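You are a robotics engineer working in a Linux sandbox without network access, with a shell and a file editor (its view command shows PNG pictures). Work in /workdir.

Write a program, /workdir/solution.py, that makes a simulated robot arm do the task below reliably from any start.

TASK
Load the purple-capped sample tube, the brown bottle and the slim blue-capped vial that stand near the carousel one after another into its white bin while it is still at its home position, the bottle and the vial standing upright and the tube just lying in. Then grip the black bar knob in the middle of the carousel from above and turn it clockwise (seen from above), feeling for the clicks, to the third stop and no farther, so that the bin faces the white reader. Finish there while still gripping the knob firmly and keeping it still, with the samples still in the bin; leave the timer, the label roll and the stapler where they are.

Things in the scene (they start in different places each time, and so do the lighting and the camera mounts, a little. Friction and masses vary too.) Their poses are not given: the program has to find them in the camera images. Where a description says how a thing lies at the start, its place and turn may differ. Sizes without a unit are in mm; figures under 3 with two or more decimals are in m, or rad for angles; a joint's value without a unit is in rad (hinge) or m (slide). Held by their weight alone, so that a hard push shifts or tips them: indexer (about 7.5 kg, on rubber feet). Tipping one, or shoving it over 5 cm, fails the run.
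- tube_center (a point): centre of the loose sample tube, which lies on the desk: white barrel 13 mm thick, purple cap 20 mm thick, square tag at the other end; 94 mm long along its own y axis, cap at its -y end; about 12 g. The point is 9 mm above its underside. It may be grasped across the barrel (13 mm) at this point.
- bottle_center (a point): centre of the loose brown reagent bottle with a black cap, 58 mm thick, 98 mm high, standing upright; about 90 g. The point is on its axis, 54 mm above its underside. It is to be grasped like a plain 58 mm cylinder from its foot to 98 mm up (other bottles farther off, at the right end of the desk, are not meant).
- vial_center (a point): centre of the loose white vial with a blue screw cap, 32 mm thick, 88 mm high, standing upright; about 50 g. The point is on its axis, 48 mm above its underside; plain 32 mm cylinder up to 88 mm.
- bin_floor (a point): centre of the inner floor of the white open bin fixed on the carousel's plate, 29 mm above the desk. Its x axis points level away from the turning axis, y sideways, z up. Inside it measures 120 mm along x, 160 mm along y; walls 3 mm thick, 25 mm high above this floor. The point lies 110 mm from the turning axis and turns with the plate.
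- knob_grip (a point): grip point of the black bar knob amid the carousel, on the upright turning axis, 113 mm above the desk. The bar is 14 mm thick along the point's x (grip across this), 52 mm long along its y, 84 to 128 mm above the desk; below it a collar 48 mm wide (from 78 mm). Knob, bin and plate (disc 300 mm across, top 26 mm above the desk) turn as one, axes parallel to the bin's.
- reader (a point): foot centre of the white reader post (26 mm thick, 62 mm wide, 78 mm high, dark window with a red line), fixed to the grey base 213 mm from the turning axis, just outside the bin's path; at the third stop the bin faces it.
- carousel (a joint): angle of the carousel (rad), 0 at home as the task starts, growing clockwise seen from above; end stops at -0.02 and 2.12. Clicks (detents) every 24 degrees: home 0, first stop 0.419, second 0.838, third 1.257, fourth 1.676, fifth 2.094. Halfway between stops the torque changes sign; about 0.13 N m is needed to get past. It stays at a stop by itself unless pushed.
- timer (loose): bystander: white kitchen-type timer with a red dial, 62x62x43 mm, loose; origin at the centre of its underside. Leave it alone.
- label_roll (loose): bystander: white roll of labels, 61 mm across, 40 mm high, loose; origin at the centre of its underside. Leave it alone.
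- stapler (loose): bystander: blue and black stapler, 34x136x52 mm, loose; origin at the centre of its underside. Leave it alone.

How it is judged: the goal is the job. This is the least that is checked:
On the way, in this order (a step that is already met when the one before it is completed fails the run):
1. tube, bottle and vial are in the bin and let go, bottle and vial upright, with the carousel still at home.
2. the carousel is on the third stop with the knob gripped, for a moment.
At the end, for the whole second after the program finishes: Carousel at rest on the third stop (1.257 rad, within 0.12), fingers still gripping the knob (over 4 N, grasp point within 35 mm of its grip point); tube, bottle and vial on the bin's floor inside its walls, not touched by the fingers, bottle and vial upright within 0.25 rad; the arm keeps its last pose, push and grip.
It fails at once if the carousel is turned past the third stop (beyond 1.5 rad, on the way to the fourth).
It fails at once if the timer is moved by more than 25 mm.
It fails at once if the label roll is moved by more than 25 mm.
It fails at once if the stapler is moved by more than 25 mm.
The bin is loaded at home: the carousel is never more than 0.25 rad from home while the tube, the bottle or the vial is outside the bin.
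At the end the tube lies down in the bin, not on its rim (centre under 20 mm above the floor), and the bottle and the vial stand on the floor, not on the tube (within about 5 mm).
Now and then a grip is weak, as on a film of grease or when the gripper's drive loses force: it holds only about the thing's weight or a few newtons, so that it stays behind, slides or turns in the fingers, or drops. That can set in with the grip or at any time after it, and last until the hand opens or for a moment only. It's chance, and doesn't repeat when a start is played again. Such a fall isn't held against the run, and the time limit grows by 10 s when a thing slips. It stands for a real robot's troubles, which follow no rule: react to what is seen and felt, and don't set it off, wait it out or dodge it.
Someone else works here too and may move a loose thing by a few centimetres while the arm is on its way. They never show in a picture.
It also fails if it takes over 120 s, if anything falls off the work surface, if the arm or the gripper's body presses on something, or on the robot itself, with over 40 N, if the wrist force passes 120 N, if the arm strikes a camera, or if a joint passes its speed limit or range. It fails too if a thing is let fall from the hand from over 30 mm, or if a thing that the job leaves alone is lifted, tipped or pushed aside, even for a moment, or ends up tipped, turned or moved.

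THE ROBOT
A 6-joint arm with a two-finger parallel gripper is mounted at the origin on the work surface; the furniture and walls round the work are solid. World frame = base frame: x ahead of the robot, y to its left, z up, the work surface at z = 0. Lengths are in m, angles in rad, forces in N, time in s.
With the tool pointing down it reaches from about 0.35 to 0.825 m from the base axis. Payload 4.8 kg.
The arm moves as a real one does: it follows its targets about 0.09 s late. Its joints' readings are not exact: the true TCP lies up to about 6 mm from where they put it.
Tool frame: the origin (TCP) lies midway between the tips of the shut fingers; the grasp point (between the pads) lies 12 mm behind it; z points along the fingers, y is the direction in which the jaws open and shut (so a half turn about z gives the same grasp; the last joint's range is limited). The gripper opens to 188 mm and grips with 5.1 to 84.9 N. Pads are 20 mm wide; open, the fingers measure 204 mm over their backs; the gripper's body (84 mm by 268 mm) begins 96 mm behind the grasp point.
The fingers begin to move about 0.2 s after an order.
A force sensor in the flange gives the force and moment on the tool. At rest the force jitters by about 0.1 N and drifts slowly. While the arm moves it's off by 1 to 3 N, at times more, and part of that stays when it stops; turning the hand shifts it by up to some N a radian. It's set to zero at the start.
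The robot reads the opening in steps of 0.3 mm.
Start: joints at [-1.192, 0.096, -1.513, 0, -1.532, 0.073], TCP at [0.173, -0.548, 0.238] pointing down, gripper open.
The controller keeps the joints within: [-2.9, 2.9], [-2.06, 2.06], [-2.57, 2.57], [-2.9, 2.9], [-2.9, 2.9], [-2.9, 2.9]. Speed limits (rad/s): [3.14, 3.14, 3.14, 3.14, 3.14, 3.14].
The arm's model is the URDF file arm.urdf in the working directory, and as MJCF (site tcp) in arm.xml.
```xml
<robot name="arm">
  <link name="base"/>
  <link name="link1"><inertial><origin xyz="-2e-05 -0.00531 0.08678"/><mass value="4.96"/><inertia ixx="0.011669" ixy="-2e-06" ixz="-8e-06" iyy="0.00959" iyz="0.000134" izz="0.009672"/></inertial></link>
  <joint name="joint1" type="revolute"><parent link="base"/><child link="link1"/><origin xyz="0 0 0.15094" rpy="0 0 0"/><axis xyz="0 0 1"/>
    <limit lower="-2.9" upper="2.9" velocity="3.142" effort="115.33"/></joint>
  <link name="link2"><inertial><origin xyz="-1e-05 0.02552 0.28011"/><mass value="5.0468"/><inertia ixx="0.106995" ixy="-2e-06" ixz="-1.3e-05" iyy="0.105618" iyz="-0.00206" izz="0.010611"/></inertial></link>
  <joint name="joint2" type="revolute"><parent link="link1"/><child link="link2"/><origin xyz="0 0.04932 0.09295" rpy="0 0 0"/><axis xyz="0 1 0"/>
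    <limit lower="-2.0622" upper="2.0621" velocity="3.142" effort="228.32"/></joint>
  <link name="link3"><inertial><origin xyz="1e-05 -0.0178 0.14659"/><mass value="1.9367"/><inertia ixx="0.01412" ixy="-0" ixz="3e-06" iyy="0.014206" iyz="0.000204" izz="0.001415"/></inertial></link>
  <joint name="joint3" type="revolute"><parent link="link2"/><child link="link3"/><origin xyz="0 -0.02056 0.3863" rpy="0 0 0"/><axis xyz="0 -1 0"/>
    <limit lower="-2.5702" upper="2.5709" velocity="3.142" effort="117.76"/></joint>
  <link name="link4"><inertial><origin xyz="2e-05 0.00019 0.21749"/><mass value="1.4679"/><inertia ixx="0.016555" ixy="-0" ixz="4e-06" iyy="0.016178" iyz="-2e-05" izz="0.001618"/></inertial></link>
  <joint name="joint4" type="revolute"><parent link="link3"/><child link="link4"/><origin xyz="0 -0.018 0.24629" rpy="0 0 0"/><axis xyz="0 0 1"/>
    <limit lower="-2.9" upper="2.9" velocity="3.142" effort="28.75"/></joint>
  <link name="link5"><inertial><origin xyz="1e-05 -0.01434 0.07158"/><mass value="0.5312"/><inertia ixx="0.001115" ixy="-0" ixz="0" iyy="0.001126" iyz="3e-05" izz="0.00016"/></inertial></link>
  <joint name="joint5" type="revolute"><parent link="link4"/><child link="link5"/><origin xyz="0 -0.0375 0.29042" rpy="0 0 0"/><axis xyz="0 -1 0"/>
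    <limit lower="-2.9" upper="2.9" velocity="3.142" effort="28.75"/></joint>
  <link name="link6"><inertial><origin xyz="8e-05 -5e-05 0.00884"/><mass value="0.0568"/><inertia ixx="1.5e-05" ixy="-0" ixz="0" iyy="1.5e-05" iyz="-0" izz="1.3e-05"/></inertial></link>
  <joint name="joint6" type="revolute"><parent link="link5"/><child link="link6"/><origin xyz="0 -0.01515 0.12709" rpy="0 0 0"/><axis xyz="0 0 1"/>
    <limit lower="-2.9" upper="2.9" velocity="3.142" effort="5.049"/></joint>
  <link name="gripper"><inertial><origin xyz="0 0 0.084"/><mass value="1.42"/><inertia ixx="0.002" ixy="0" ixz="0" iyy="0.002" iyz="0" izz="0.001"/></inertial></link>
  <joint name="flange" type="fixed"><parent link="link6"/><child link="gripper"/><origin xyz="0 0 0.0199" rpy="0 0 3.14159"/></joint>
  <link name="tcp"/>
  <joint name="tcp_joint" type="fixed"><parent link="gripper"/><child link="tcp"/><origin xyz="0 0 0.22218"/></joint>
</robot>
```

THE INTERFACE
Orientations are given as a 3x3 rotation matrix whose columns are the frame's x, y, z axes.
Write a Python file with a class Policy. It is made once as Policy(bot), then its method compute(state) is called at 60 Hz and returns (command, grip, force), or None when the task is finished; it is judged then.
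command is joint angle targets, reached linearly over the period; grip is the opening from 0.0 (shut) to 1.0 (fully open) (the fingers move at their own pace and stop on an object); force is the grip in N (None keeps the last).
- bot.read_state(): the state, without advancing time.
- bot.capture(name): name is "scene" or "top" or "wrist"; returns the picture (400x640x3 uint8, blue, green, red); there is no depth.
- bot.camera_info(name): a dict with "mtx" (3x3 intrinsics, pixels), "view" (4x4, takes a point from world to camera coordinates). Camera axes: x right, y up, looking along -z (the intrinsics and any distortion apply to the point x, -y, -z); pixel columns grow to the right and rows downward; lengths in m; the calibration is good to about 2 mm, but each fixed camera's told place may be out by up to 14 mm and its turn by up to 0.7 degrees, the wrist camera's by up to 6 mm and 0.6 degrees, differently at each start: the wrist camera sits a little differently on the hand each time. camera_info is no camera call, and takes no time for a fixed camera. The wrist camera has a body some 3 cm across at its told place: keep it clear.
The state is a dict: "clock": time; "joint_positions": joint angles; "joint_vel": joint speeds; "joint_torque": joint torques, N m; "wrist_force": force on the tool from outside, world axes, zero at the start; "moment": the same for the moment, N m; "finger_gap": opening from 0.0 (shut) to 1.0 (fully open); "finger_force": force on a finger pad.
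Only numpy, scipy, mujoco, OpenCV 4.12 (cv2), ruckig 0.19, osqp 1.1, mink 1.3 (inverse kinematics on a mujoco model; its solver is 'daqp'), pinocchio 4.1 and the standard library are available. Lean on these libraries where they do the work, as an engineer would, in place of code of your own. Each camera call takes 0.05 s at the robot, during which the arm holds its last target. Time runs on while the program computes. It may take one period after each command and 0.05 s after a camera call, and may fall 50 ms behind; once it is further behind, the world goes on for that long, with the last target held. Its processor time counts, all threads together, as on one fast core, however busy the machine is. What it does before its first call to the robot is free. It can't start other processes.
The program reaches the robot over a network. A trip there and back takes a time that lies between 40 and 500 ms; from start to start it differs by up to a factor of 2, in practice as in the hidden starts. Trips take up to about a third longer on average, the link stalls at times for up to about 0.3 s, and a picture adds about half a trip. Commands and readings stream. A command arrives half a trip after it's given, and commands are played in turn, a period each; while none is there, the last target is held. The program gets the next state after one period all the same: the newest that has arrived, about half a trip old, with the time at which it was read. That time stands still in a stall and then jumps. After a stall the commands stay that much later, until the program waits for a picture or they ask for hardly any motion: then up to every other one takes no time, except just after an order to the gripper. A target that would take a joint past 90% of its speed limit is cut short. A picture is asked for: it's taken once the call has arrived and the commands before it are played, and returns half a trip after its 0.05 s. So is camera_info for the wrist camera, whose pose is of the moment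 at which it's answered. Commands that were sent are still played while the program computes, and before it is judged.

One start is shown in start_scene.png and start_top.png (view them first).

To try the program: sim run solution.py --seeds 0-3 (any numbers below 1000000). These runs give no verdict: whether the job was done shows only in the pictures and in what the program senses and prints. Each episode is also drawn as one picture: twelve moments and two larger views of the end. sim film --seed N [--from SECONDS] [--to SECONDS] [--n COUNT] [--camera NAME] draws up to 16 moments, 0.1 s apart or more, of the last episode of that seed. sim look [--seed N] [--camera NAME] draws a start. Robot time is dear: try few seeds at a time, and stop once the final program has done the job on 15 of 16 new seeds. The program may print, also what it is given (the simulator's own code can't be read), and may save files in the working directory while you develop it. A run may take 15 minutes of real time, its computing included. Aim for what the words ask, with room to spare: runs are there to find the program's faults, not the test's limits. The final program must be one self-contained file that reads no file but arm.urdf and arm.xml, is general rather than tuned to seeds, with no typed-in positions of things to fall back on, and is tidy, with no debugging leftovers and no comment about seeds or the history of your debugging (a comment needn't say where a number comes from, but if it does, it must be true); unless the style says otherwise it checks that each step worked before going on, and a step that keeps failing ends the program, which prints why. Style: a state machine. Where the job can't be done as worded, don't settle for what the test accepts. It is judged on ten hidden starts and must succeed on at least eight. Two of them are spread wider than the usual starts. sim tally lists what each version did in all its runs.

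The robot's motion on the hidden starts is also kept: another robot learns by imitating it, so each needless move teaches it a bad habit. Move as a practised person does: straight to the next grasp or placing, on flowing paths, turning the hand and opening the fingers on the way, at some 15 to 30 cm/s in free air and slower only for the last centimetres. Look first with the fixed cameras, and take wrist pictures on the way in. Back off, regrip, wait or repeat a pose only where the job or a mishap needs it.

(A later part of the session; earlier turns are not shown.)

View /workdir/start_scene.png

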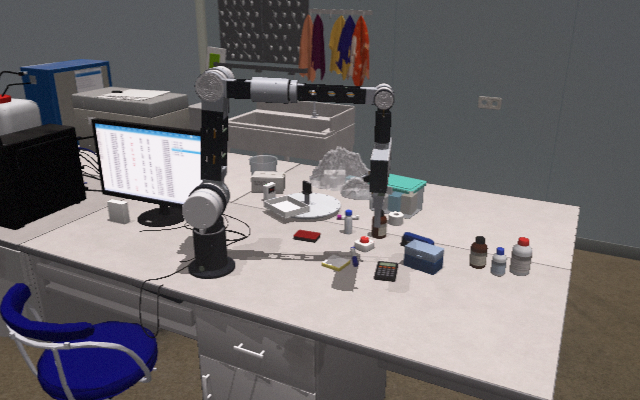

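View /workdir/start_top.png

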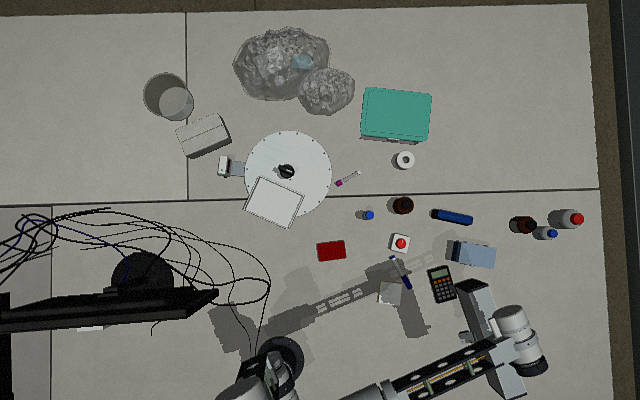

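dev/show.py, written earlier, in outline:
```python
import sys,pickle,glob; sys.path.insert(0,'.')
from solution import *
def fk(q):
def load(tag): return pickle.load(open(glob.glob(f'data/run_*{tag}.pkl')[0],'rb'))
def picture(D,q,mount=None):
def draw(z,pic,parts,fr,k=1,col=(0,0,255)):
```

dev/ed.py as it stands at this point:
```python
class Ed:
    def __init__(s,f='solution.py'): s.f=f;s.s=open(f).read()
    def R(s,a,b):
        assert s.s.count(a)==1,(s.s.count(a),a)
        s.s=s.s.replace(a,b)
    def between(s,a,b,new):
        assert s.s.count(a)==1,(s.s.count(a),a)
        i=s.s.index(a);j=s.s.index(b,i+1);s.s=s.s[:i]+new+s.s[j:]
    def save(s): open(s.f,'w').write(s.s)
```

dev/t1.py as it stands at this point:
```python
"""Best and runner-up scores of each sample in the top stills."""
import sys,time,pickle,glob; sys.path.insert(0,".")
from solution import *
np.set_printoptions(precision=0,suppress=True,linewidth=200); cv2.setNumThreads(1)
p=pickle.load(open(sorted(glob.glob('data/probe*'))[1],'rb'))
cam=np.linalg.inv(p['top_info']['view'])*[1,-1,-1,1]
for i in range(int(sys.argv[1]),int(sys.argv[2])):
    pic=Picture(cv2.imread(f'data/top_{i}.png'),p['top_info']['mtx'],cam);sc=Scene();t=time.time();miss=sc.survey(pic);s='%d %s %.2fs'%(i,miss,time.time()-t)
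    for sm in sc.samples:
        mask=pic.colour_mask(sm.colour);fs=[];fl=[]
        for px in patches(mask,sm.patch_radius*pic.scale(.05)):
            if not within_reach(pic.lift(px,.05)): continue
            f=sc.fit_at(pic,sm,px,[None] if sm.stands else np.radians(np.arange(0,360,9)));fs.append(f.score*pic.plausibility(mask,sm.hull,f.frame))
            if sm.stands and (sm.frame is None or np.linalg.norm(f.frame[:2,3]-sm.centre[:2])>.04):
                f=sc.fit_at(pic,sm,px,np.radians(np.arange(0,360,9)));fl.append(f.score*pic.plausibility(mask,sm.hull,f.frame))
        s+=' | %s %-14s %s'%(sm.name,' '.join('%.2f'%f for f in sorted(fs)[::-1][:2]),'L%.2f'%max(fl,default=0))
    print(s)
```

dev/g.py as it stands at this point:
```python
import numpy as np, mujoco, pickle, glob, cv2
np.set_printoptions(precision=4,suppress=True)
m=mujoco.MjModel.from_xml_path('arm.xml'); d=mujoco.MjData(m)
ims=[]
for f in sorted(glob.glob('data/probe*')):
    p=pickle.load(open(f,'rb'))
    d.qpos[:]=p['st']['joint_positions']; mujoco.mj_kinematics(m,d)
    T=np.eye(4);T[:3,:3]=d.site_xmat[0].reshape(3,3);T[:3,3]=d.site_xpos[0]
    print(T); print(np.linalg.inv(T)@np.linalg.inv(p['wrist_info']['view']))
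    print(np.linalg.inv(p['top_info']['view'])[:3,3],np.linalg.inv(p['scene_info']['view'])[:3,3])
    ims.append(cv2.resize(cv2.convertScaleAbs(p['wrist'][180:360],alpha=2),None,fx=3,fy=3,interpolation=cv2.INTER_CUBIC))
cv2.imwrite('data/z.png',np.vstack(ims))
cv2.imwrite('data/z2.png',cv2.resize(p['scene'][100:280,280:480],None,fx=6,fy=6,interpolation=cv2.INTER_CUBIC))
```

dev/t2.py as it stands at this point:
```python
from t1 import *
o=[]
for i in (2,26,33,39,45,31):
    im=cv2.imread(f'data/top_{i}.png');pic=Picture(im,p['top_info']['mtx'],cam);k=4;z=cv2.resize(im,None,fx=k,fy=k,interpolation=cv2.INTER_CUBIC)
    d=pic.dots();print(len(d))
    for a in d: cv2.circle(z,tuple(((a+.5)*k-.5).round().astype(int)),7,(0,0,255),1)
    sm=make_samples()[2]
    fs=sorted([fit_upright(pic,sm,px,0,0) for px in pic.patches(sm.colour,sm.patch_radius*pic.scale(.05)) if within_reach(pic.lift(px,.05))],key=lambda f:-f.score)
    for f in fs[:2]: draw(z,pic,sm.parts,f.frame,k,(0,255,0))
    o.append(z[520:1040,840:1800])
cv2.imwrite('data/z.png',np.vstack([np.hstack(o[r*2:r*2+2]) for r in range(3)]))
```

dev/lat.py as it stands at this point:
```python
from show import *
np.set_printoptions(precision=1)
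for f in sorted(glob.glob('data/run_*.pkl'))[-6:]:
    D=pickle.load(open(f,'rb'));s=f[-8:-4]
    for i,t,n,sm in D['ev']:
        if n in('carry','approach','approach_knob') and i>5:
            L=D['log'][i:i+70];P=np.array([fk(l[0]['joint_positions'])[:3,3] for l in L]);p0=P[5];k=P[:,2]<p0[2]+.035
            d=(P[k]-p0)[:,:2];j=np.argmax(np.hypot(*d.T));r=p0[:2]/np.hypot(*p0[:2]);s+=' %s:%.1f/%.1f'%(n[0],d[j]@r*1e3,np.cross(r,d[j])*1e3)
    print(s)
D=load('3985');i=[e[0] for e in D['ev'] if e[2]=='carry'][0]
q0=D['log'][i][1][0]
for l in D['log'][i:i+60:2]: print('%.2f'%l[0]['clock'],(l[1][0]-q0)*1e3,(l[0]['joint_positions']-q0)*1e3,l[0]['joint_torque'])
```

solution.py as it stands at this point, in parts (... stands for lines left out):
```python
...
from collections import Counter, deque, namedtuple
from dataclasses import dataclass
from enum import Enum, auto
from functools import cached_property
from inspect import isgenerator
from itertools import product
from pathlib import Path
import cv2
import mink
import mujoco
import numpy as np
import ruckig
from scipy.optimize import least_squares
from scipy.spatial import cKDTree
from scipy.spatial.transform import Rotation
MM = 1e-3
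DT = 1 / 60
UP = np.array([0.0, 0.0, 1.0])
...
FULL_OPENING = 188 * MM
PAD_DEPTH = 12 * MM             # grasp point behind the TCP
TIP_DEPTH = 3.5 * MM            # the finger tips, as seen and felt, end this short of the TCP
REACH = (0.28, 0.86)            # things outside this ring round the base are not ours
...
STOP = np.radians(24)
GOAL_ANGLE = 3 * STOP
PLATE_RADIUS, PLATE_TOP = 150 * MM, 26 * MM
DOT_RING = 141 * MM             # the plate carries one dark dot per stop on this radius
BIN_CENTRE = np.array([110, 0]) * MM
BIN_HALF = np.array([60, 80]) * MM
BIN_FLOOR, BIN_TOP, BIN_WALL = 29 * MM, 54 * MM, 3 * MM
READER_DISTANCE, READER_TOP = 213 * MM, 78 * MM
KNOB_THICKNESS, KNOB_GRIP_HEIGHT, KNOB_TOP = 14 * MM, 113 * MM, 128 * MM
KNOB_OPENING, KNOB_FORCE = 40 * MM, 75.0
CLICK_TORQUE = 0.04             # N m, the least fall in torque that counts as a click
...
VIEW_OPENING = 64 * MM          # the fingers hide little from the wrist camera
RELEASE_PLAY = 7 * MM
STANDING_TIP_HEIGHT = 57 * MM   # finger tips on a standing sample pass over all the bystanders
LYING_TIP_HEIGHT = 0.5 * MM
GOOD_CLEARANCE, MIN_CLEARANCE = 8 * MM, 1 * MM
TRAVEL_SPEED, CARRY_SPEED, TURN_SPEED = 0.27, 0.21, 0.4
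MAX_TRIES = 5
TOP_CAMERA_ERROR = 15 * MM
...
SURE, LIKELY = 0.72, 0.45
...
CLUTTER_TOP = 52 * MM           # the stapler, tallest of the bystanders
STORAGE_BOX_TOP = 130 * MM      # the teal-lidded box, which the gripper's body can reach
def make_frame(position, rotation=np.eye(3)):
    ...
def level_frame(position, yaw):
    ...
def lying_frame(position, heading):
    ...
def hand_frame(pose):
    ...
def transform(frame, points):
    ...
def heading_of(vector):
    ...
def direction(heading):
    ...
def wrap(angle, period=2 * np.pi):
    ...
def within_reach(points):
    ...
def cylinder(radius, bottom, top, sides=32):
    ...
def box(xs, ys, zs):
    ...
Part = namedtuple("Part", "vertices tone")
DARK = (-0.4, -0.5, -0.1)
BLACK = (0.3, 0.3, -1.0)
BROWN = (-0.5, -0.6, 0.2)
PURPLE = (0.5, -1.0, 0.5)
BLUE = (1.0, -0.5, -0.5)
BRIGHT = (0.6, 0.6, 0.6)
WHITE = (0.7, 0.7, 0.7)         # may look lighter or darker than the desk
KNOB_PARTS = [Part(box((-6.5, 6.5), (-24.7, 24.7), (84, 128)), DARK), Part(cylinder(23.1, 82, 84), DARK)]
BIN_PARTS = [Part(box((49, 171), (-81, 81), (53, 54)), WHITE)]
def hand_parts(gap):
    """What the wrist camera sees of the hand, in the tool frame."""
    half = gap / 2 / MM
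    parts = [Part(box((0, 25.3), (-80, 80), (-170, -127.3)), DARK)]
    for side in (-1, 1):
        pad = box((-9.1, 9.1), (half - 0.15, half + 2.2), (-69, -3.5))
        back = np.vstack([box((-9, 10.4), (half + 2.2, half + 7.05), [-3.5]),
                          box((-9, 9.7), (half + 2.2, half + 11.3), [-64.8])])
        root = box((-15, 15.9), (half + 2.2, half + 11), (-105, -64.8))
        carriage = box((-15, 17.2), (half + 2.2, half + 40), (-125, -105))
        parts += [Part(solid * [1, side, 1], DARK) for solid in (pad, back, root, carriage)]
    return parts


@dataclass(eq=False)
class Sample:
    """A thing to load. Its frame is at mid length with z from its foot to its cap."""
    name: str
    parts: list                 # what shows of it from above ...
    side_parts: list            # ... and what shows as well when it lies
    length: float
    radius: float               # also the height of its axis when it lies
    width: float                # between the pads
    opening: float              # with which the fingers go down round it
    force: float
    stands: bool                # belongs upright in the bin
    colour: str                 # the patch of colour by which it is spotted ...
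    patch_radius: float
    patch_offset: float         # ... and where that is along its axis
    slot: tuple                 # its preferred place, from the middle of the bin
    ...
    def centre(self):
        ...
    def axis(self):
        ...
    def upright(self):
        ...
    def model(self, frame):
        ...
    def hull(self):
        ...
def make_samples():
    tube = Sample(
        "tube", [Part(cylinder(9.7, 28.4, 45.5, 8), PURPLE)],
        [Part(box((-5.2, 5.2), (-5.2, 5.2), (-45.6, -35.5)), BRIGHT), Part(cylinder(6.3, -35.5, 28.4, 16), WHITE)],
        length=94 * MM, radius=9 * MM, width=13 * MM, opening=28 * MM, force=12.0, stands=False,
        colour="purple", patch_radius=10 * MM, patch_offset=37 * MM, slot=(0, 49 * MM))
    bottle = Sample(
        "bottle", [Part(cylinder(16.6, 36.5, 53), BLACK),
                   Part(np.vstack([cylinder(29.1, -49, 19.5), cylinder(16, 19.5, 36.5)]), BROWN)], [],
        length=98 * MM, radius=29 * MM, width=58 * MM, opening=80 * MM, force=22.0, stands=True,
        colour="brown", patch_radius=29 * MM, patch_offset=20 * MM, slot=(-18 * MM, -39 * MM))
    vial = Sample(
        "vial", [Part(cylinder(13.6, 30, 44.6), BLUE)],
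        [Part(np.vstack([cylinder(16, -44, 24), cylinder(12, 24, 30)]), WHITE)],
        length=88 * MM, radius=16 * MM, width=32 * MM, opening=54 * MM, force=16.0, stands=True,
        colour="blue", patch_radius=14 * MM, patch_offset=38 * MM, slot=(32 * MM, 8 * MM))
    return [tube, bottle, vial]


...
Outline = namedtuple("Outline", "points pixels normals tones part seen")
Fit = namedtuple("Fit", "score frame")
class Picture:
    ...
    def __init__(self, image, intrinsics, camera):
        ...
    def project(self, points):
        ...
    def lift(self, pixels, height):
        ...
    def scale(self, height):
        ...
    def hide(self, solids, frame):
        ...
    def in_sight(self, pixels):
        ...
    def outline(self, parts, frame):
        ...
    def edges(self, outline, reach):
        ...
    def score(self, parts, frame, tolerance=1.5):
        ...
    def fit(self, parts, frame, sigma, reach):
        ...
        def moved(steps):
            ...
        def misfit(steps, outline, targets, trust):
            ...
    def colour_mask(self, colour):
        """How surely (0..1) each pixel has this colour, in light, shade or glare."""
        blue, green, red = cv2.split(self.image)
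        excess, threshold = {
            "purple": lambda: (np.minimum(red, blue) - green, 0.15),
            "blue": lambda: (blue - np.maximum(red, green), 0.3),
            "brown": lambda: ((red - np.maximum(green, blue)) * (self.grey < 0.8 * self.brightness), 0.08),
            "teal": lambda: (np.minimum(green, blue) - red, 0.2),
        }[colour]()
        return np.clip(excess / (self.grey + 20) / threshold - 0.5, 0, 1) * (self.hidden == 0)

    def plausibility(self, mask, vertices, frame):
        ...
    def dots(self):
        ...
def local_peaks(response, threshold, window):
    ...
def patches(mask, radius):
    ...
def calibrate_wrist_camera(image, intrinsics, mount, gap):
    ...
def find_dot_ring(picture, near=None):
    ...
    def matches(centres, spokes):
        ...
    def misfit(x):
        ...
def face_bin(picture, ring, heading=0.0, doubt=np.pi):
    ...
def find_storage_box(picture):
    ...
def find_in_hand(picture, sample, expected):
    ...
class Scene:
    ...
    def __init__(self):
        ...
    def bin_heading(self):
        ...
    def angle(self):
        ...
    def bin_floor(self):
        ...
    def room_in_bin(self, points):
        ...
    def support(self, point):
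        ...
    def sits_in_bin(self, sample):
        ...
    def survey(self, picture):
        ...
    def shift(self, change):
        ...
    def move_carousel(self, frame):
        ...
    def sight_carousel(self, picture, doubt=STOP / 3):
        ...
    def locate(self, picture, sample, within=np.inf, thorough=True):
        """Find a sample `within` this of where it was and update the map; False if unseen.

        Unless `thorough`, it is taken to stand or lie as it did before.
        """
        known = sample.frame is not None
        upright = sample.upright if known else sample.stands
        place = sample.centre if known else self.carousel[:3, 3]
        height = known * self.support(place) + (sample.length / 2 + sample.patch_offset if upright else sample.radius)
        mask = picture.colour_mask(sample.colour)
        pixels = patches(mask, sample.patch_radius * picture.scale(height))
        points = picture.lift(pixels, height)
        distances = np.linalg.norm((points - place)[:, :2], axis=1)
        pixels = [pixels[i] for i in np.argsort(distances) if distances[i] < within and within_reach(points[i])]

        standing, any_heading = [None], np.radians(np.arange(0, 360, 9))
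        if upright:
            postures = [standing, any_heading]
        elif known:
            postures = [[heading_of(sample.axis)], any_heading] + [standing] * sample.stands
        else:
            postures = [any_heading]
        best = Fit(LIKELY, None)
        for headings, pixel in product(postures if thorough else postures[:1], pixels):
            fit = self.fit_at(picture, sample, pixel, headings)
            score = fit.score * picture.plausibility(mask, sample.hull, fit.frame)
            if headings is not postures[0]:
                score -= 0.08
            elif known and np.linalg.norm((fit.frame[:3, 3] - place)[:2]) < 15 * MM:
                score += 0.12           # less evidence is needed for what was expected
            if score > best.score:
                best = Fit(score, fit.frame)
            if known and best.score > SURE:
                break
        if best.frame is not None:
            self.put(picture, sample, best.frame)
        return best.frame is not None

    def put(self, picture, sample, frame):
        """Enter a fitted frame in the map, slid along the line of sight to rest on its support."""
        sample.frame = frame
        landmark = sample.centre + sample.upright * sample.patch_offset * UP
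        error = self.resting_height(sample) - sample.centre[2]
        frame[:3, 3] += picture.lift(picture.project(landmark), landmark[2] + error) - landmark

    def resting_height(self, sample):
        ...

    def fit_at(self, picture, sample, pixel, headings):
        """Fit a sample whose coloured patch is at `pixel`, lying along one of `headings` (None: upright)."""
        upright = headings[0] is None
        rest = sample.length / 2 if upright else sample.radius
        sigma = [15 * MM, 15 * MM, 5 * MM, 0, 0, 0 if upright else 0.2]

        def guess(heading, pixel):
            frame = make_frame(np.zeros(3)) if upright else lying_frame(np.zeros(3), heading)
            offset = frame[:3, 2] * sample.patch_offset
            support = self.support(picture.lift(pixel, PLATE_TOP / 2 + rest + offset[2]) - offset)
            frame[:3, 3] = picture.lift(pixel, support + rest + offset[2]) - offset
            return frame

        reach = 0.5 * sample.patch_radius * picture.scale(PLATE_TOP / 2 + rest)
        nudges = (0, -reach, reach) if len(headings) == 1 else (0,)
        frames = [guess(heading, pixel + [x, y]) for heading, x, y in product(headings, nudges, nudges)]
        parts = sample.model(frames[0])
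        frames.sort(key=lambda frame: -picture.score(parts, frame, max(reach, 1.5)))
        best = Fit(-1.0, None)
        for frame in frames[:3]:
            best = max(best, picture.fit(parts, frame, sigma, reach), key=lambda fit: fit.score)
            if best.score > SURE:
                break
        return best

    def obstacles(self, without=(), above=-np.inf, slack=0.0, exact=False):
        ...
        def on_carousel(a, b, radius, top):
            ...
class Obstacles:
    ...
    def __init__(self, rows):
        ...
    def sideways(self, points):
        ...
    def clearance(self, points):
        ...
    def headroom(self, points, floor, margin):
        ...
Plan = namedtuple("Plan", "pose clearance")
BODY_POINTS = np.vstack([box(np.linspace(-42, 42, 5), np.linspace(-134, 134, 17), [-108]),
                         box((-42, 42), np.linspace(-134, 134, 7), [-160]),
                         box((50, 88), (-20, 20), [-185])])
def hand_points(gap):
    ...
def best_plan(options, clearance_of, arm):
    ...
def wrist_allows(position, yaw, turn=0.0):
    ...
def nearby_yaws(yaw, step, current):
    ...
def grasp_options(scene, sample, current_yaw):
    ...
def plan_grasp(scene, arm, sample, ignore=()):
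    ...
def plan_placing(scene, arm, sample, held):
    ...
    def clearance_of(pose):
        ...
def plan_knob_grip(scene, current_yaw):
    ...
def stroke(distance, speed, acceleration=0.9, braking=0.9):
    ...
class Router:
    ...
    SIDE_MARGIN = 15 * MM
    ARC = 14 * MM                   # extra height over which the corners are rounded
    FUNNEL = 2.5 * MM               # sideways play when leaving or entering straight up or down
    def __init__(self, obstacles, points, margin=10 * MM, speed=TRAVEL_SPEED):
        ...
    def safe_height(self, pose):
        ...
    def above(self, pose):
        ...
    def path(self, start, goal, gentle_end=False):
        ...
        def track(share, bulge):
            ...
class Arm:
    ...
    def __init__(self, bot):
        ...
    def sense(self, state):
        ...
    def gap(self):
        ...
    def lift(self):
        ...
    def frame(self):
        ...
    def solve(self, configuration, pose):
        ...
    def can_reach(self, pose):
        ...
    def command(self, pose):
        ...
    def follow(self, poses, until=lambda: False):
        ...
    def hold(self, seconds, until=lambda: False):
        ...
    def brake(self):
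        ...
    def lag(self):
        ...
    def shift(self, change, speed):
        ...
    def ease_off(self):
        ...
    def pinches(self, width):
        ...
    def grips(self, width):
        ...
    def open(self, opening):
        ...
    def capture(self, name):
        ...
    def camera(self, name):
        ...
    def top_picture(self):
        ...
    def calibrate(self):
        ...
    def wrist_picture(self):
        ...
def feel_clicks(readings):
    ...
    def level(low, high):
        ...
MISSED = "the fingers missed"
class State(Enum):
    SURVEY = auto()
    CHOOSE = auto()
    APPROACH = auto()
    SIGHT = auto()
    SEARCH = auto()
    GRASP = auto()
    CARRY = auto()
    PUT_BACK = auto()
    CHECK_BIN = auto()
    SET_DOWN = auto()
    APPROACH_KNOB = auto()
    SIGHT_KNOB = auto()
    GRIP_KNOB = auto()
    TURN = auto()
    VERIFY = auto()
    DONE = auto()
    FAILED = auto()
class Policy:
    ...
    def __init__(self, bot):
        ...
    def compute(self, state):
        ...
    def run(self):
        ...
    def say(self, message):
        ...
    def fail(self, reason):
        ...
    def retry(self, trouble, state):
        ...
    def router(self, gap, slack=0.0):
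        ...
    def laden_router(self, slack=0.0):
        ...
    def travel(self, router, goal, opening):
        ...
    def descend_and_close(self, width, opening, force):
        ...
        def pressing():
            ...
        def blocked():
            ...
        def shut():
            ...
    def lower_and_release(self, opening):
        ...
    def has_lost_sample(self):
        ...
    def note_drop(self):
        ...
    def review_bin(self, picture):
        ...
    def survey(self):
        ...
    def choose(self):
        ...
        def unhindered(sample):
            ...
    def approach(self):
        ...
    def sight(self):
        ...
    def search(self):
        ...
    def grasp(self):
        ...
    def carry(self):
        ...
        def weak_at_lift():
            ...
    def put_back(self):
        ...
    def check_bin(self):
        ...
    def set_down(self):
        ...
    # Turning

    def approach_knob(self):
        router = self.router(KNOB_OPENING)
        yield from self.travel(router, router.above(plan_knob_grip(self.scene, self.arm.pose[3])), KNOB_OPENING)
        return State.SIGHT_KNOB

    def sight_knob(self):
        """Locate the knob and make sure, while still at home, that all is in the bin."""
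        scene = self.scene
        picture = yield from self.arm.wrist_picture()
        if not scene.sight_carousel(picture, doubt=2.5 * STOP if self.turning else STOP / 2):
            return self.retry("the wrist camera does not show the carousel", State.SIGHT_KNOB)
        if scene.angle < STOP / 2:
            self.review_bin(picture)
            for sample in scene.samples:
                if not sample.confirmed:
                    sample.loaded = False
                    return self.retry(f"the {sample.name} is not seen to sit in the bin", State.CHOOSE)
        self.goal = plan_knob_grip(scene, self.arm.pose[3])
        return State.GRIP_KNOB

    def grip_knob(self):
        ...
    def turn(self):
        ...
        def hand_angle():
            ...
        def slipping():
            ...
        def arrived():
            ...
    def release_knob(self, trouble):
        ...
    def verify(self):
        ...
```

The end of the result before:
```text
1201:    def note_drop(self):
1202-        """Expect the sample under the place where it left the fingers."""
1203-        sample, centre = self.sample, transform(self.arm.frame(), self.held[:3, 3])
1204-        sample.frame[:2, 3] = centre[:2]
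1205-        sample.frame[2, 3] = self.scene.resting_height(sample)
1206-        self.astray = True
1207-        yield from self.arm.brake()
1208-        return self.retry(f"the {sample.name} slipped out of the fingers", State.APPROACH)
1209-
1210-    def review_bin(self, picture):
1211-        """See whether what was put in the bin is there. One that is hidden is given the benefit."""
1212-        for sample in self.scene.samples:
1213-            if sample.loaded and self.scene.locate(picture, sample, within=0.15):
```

```bash
cd /workdir && cat > dev/drop.py <<'E'
"""Fault injection: lets each sample fall once, on the way to the bin."""
import sys; sys.path.insert(0,'/workdir/dev')
import numpy as np, wrap as W
class Policy(W.Policy):
    done=();left=0
    def tamper(s,c):
        if s.st=='carry' and s.sample.name not in s.done and np.linalg.norm(s.arm.pose[:2]-s.goal[:2])>.035:
            s.done+=(s.sample.name,);s.left=18;s.say('INJECT drop')
        if s.left:
            s.left-=1;return c[0],(s.sample.width+.012)/.188,c[2]
        return c
E
sim run dev/drop.py --seeds 10 2>&1 | tail -40
```

```text
seed 10: stopped at 5.78 s: the program stopped with an error, or used up its computing time (5.78 s, 0.52 s of it while the program computed)
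  peaks (forces smoothed over 0.04 s; joint_speed as a share of its limit): {'wrist_N': 3.13, 'joint_speed': 0.27}
  printed:
    Traceback (most recent call last):
      File "/workdir/dev/wrap.py", line 32, in compute
        c=s.tamper(c)
      File "/workdir/dev/drop.py", line 7, in tamper
        if s.st=='carry' and s.sample.name not in s.done and np.linalg.norm(s.arm.pose[:2]-s.goal[:2])>.035:
                             ^^^^^^^^^^^^^^^^^^^^^^^^^^^
    TypeError: argument of type 'function' is not iterable
seed 10 drawn, picture: /workdir/pics/film_15_10.png
1 run
```

```bash
cd /workdir && sed -i 's/s\.done/s.dropped/g; s/done=()/dropped=()/' dev/drop.py && sim run dev/drop.py --seeds 10 2>&1 | tail -40
```

```text
seed 10: ran (51.19 s, 3.59 s of it while the program computed)
  peaks (forces smoothed over 0.04 s; joint_speed as a share of its limit): {'wrist_N': 10.59, 'joint_speed': 0.3}
  printed:
    [  6.9 s] INJECT drop
    [  8.0 s] the tube slipped out of the fingers; trying again
    [ 15.8 s] the tube is set down in the bin
    [ 20.5 s] INJECT drop
    [ 21.5 s] the bottle slipped out of the fingers; trying again
    [ 22.9 s] the bottle is not where it was expected; trying again
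    [ 25.1 s] the bottle is nowhere to be seen; trying again
    [ 28.4 s] the bottle is nowhere to be seen; trying again
    [ 38.2 s] bottle: the fingers missed; trying again
    [ 44.4 s] bottle: the fingers missed; trying again
    [ 49.4 s] giving up: there is no room in the bin for the bottle
    saved 1799223615709
seed 10 drawn, picture: /workdir/pics/film_16_10.png
1 run
```

```bash
cd /workdir && python dev/show.py 5709
```

View /workdir/data/z.png

View /workdir/pics/film_16_10.png

```text
0.0:survey 1.7:choose 1.7:approach 3.4:sight 4.0:grasp 6.0:carry 8.0:approach 9.0:sight 9.5:grasp 11.8:carry 13.7:check_bin 14.3:set_down 15.8:choose 15.8:approach 17.7:sight 18.2:grasp 19.7:carry 21.5:approach 22.4:sight 22.9:search 25.1:search 28.4:search 31.2:approach 33.7:sight 34.3:grasp 38.2:approach 39.9:sight 40.4:grasp 44.4:approach 46.1:sight 46.7:grasp 49.4:carry
4.0 sight desk 0.0 [561.7 -51.1] 147.1  t [ 405.4 -328.4    9. ] 0.79 b [ 634.1 -284.    49. ] 0.15 v [ 486.1 -365.4   44. ] 0.95
9.5 sight desk 0.0 [563.7 -58.7] 147.6  t [ 446.1 -243.4    9. ] 0.76 b [ 636.1 -291.6   49. ] 0.00 v [ 488.1 -373.    44. ] 0.00
14.3 check_bin desk 0.0 [562.9 -57.3] 147.7  t [444.1 -39.6 116.4] 0.55 b [ 636.1 -291.6   49. ] 0.00 v [ 488.1 -373.    44. ] 0.00
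18.2 sight desk 0.0 [562.9 -57.3] 147.7  t [443.7 -39.9  38. ] 0.00 b [ 637.5 -290.    49. ] 0.85 v [ 488.1 -373.    44. ] 0.00
22.9 sight desk 0.0 [562.9 -57.3] 147.7  t [443.7 -39.9  38. ] 0.92 b [ 523.4 -189.    75. ] 0.03 v [ 488.1 -373.    44. ] 0.09
25.1 search desk 0.0 [562.9 -57.3] 147.7  t [443.7 -39.9  38. ] 0.17 b [ 523.4 -189.    75. ] 0.11 v [ 488.1 -373.    44. ] 0.11
28.4 search desk 0.0 [562.9 -57.3] 147.7  t [443.7 -39.9  38. ] 0.21 b [ 523.4 -189.    75. ] 0.06 v [ 488.1 -373.    44. ] 0.15
31.2 search desk 0.0 [562.9 -57.3] 147.7  t [443.7 -39.9  38. ] 0.20 b [ 366.6 -184.6   29. ] 0.40 v [ 488.1 -373.    44. ] 0.15
34.3 sight desk 0.0 [562.9 -57.3] 147.7  t [443.7 -39.9  38. ] 0.00 b [ 366.7 -197.4   29. ] 0.44 v [ 488.1 -373.    44. ] 0.00
40.4 sight desk 0.0 [562.9 -57.3] 147.7  t [443.7 -39.9  38. ] 0.00 b [ 366.8 -200.    29. ] 0.46 v [ 488.1 -373.    44. ] 0.00
46.7 sight desk 0.0 [562.9 -57.3] 147.7  t [443.7 -39.9  38. ] 0.00 b [ 366.8 -201.2   29. ] 0.38 v [ 488.1 -373.    44. ] 0.00
```

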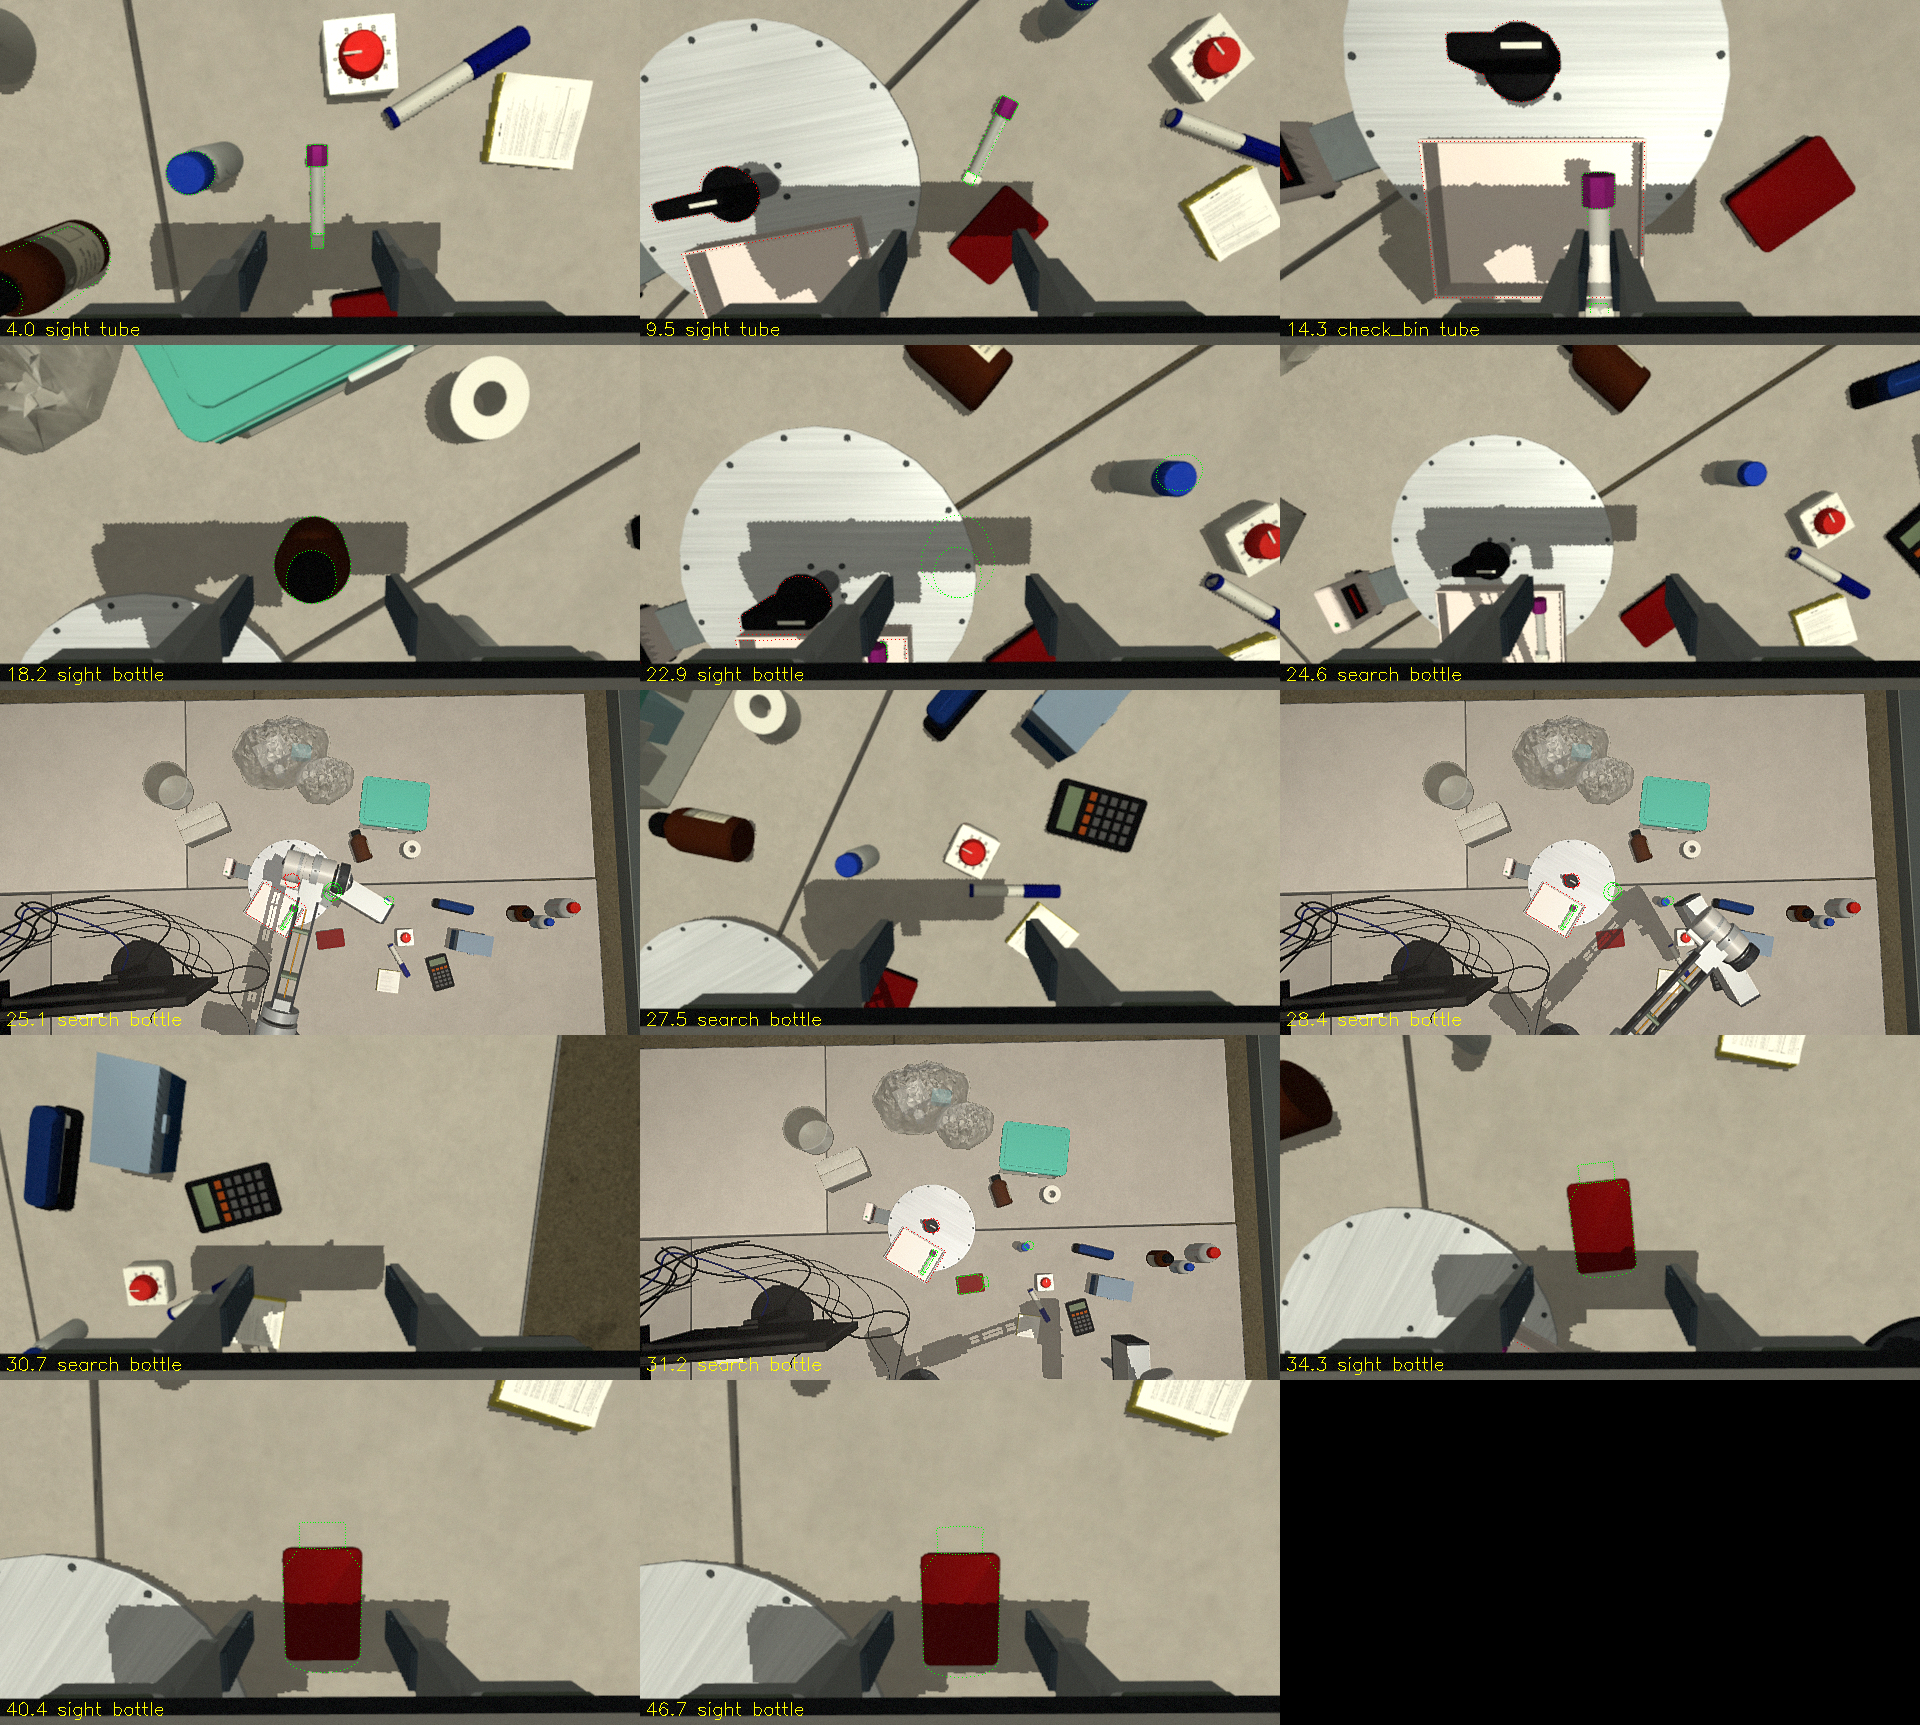

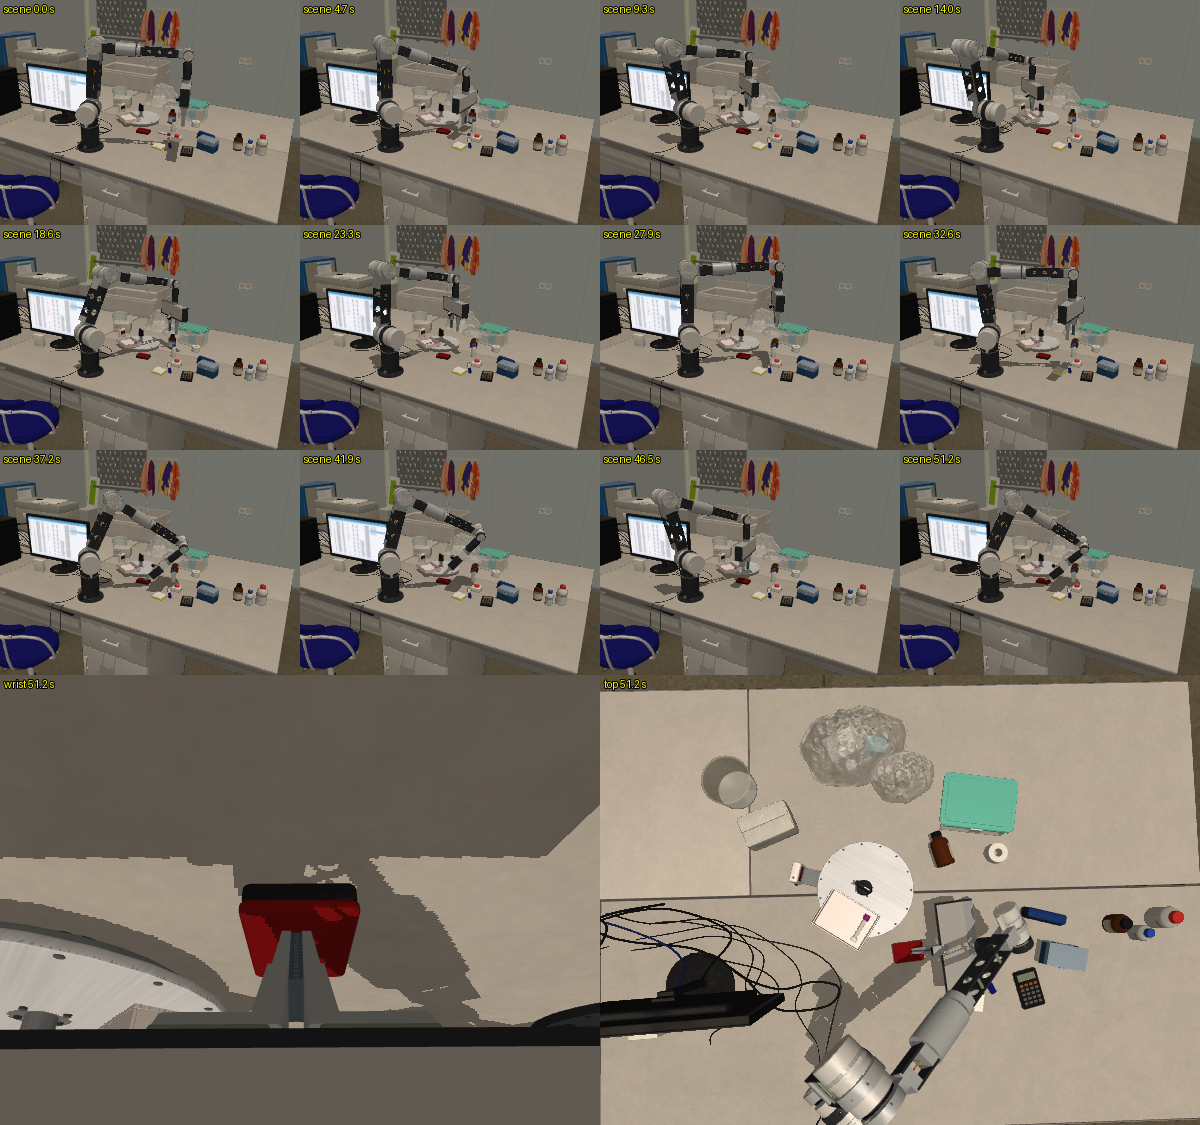

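```bash
cd /workdir && cat > dev/hue.py <<'E'
from show import *
p=pickle.load(open(sorted(glob.glob('data/probe*'))[1],'rb'));cam=np.linalg.inv(p['top_info']['view'])*[1,-1,-1,1]
def hue(pic,px,r):
    m=pic.colour_mask('brown');d=np.zeros_like(m);cv2.circle(d,tuple(px.round().astype(int)),int(r),1,-1);w=m*d
    c=(pic.image*w[...,None]).sum((0,1))/w.sum();return c,(c[1]-c[0])/(c[2]-c[0])
B=[];R=[]
for i in range(48):
    pic=Picture(cv2.imread(f'data/top_{i}.png'),p['top_info']['mtx'],cam);sc=Scene();sc.carousel=np.eye(4);b=sc.samples[1];sc.carousel[:2,3]=(.6,0);sc.locate(pic,b,thorough=False)
    B.append(hue(pic,pic.project(b.centre),11)[1]);R.append(hue(pic,pic.project(np.array([.367,-.19,.02])),11)[1])
print(np.sort(B).round(2).tolist());print(np.sort(R).round(2).tolist())
B=[];R=[]
for f in sorted(glob.glob('data/run_*.pkl'))[2:]:
    D=pickle.load(open(f,'rb'))
    for q in D['pics'][2:]:
        if q['cam']=='top' or 'after' not in q: continue
        pic=picture(D,q)
        for L,pt in((B,q['after']['fr']['bottle'][:3,3]+UP*.02),(R,np.array([.367,-.19,.02]))):
            px=pic.project(pt)
            if pic.in_sight(px[None])[0] and q['phase'] in('sight','sight_knob','check_bin') and '5709' not in f: L.append(hue(pic,px,.03*pic.scale(pt[2]))[1])
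print(np.sort(B).round(2).tolist());print(np.sort(R).round(2).tolist())
E
python dev/hue.py 2>/dev/null | sed 's/0000[0-9]*//g; s/9999[0-9]*//g'
```

```text
[0.21, 0.23, 0.25, 0.25, 0.25, 0.25, 0.27, 0.27, 0.27, 0.27, 0.27, 0.27, 0.27, 0.27, 0.28, 0.28, 0.28, 0.28, 0.28, 0.28, 0.28, 0.28, 0.28, 0.28, 0.28, 0.28, 0.3, 0.3, 0.3, 0.3, 0.3, 0.3, 0.3, 0.3, 0.31, 0.31, 0.31, 0.31, 0.31, 0.31, 0.31, 0.31, 0.33, 0.33, 0.33, 0.33, 0.33, 0.34]
[-0.01, -0.00, -0.00, -0.00, -0.0, -0.0, -0.0, -0.0, -0.0, -0.0, -0.0, -0.0, -0.0, -0.0, -0.0, -0.0, -0.0, -0.0, -0.0, -0.0, -0.0, -0.0, 0.0, 0.0, 0.0, 0.0, 0.0, 0.0, 0.0, 0.0, 0.0, 0.0, 0.0, 0.0, 0.0, 0.0, 0.0, 0.0, 0.0, 0.00, 0.00, 0.00, 0.00, 0.00, 0.00, 0.00, 0.01, 0.02]
[0.11, 0.2, 0.20, 0.21, 0.21, 0.21, 0.25, 0.25, 0.25, 0.25, 0.25, 0.25, 0.27, 0.27, 0.27, 0.27, 0.27, 0.27, 0.27, 0.28, 0.28, 0.28, 0.28, 0.28, 0.28, 0.3, 0.3, 0.31, 0.31, 0.33, 0.34, nan]
[-0.00, -0.00, -0.00, -0.00, -0.00, -0.00, -0.00, -0.00, -0.00, -0.00, -0.00, -0.0, -0.0, -0.0, 0.00, 0.00, 0.01]
```

```bash
cd /workdir && python - <<'E'
import sys; sys.path.insert(0,'dev')
from ed import Ed
e=Ed()
e.between("        excess, threshold = {","        return np.clip(excess /",'''        if colour == "brown":       # dark, and more orange than red
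            orange = cv2.GaussianBlur(green - 0.87 * blue - 0.13 * red, (0, 0), 2) > 0
            excess, threshold = (red - np.maximum(green, blue)) * (orange & (self.grey < 0.8 * self.brightness)), 0.08
        elif colour == "purple":
            excess, threshold = np.minimum(red, blue) - green, 0.15
        elif colour == "blue":
            excess, threshold = blue - np.maximum(red, green), 0.3
        else:                       # teal
            excess, threshold = np.minimum(green, blue) - red, 0.2
''')
e.R("""    patch_offset: float         # ... and where that is along its axis
""","""    patch_offsets: tuple        # ... and where that is along its axis, first as seen from above
""")
e.R("patch_offset=37 * MM","patch_offsets=(37 * MM,)")
e.R("patch_offset=38 * MM","patch_offsets=(38 * MM,)")
e.R("patch_offset=20 * MM","patch_offsets=(20 * MM, -10 * MM)")
e.R("sample.length / 2 + sample.patch_offset if upright","sample.length / 2 + sample.patch_offsets[0] if upright")
e.R("sample.upright * sample.patch_offset * UP","sample.upright * sample.patch_offsets[0] * UP")
e.R("def guess(heading, pixel):","def guess(heading, along, pixel):")
e.R("frame[:3, 2] * sample.patch_offset","frame[:3, 2] * along")
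e.R("""        frames = [guess(heading, pixel + [x, y]) for heading, x, y in product(headings, nudges, nudges)]
""","""        offsets = sample.patch_offsets[:1] if upright else sample.patch_offsets
        frames = [guess(heading, along, pixel + [x, y])
                  for heading, along, x, y in product(headings, offsets, nudges, nudges)]
""")
e.save()
E
cat > dev/rl.py <<'E'
"""Re-run locate on the pictures of a run, from the state before each."""
from show import *
import time
D=load(sys.argv[1]);name=sys.argv[2];t0=float(sys.argv[3]);last=None;o=[]
for q in D['pics'][2:]:
    if q['st']['clock']>t0 and last:
        sc=Scene();sc.carousel=last['car'];sm=[s for s in sc.samples if s.name==name][0];sm.frame=last['fr'][name].copy()
        pic=picture(D,q);t=time.time();ok=sc.locate(pic,sm)
        print('%.1f'%q['st']['clock'],q['cam'],ok,sm.centre*1e3,sm.axis,'%.2f'%pic.score(sm.model(sm.frame),sm.frame),'%.2fs'%(time.time()-t))
        z=q['im'].copy();draw(z,pic,sm.model(sm.frame),sm.frame,1,(0,255,0));o.append(z[:345])
    elif q.get('after'): last=q['after']
o=o[:9];o+=[0*o[0]]*(-len(o)%3)
cv2.imwrite('data/z.png',np.vstack([np.hstack(o[r:r+3]) for r in range(0,len(o),3)]))
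E
python dev/rl.py 5709 bottle 23; (for a in 0 12 24 36; do python dev/t1.py $a $((a+12)) > data/t$a.txt & done; wait); cat data/t0.txt data/t12.txt data/t24.txt data/t36.txt | tr -s ' ' | cut -d'|' -f1,3 | paste - - - -
```

```text
24.6 wrist False [ 523.4 -189.    75. ] [0. 0. 1.] 0.03 0.01s
25.1 top True [ 680.6 -288.7   29. ] [1.  0.3 0. ] 0.78 0.44s
27.5 wrist False [ 523.4 -189.    75. ] [0. 0. 1.] 0.06 0.45s
28.4 top True [ 680.4 -288.8   29. ] [1.  0.3 0. ] 0.76 0.15s
30.7 wrist False [ 523.4 -189.    75. ] [0. 0. 1.] 0.00 0.22s
31.2 top True [ 680.5 -288.7   29. ] [1.  0.3 0. ] 0.76 0.54s
34.3 wrist False [ 523.4 -189.    75. ] [0. 0. 1.] 0.02 0.01s
40.4 wrist False [ 523.4 -189.    75. ] [0. 0. 1.] 0.02 0.01s
46.7 wrist False [ 523.4 -189.    75. ] [0. 0. 1.] 0.02 0.01s
0 [] 1.54s | bottle 0.97 0.51 L0.56 	1 [] 1.12s | bottle 0.91 0.47 L0.65 	2 [] 0.95s | bottle 0.97 0.52 L0.62 	3 [] 0.96s | bottle 0.97 0.52 L0.53 
4 [] 1.21s | bottle 0.95 0.54 L0.65 	5 [] 1.03s | bottle 0.96 0.50 L0.60 	6 [] 0.90s | bottle 0.89 0.44 L0.52 	7 [] 1.09s | bottle 0.91 0.48 L0.59 
8 [] 1.11s | bottle 0.95 0.48 L0.61 	9 [] 1.24s | bottle 0.96 0.44 L0.61 	10 [] 0.97s | bottle 0.91 0.41 L0.55 	11 [] 1.24s | bottle 0.96 0.51 L0.59 
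12 [] 1.10s | bottle 0.94 0.47 L0.62 	13 [] 0.98s | bottle 0.92 0.45 L0.48 	14 [] 1.22s | bottle 0.91 0.45 L0.63 	15 [] 0.95s | bottle 0.85 0.34 L0.49 
16 [] 1.04s | bottle 0.96 0.51 L0.58 	17 [] 0.94s | bottle 0.95 0.44 L0.50 	18 [] 1.17s | bottle 0.93 0.55 L0.52 	19 [] 1.18s | bottle 0.91 0.46 L0.59 
20 [] 0.85s | bottle 0.72 0.29 L0.37 	21 [] 0.93s | bottle 0.92 0.49 L0.61 	22 [] 1.04s | bottle 0.96 0.50 L0.62 	23 [] 1.10s | bottle 0.96 0.51 L0.59 
24 [] 1.02s | bottle 0.94 0.49 L0.58 	25 [] 1.16s | bottle 0.87 0.44 L0.48 	26 [] 0.94s | bottle 0.94 0.44 L0.47 	27 [] 1.02s | bottle 0.88 0.44 L0.58 
28 [] 1.11s | bottle 0.98 0.45 L0.59 	29 [] 1.23s | bottle 0.97 0.51 L0.59 	30 [] 1.13s | bottle 0.95 0.49 L0.61 	31 [] 1.06s | bottle 0.96 0.49 L0.60 
32 [] 1.20s | bottle 0.86 0.48 L0.65 	33 [] 1.04s | bottle 0.95 0.49 L0.65 	34 [] 0.95s | bottle 0.91 0.41 L0.48 	35 [] 0.78s | bottle 0.74 0.42 L0.44 
36 [] 1.08s | bottle 0.97 0.45 L0.52 	37 [] 1.33s | bottle 0.93 0.52 L0.58 	38 [] 1.11s | bottle 0.83 0.46 L0.51 	39 [] 1.03s | bottle 0.97 0.50 L0.61 
40 [] 1.10s | bottle 0.96 0.47 L0.47 	41 [] 1.03s | bottle 0.97 0.39 L0.44 	42 [] 1.05s | bottle 0.85 0.47 L0.48 	43 [] 1.06s | bottle 0.97 0.47 L0.62 
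44 [] 1.42s | bottle 0.95 0.50 L0.60 	45 [] 1.19s | bottle 0.93 0.57 L0.56 	46 [] 1.05s | bottle 0.91 0.35 L0.45 	47 [] 1.25s | bottle 0.97 0.52 L0.54
```

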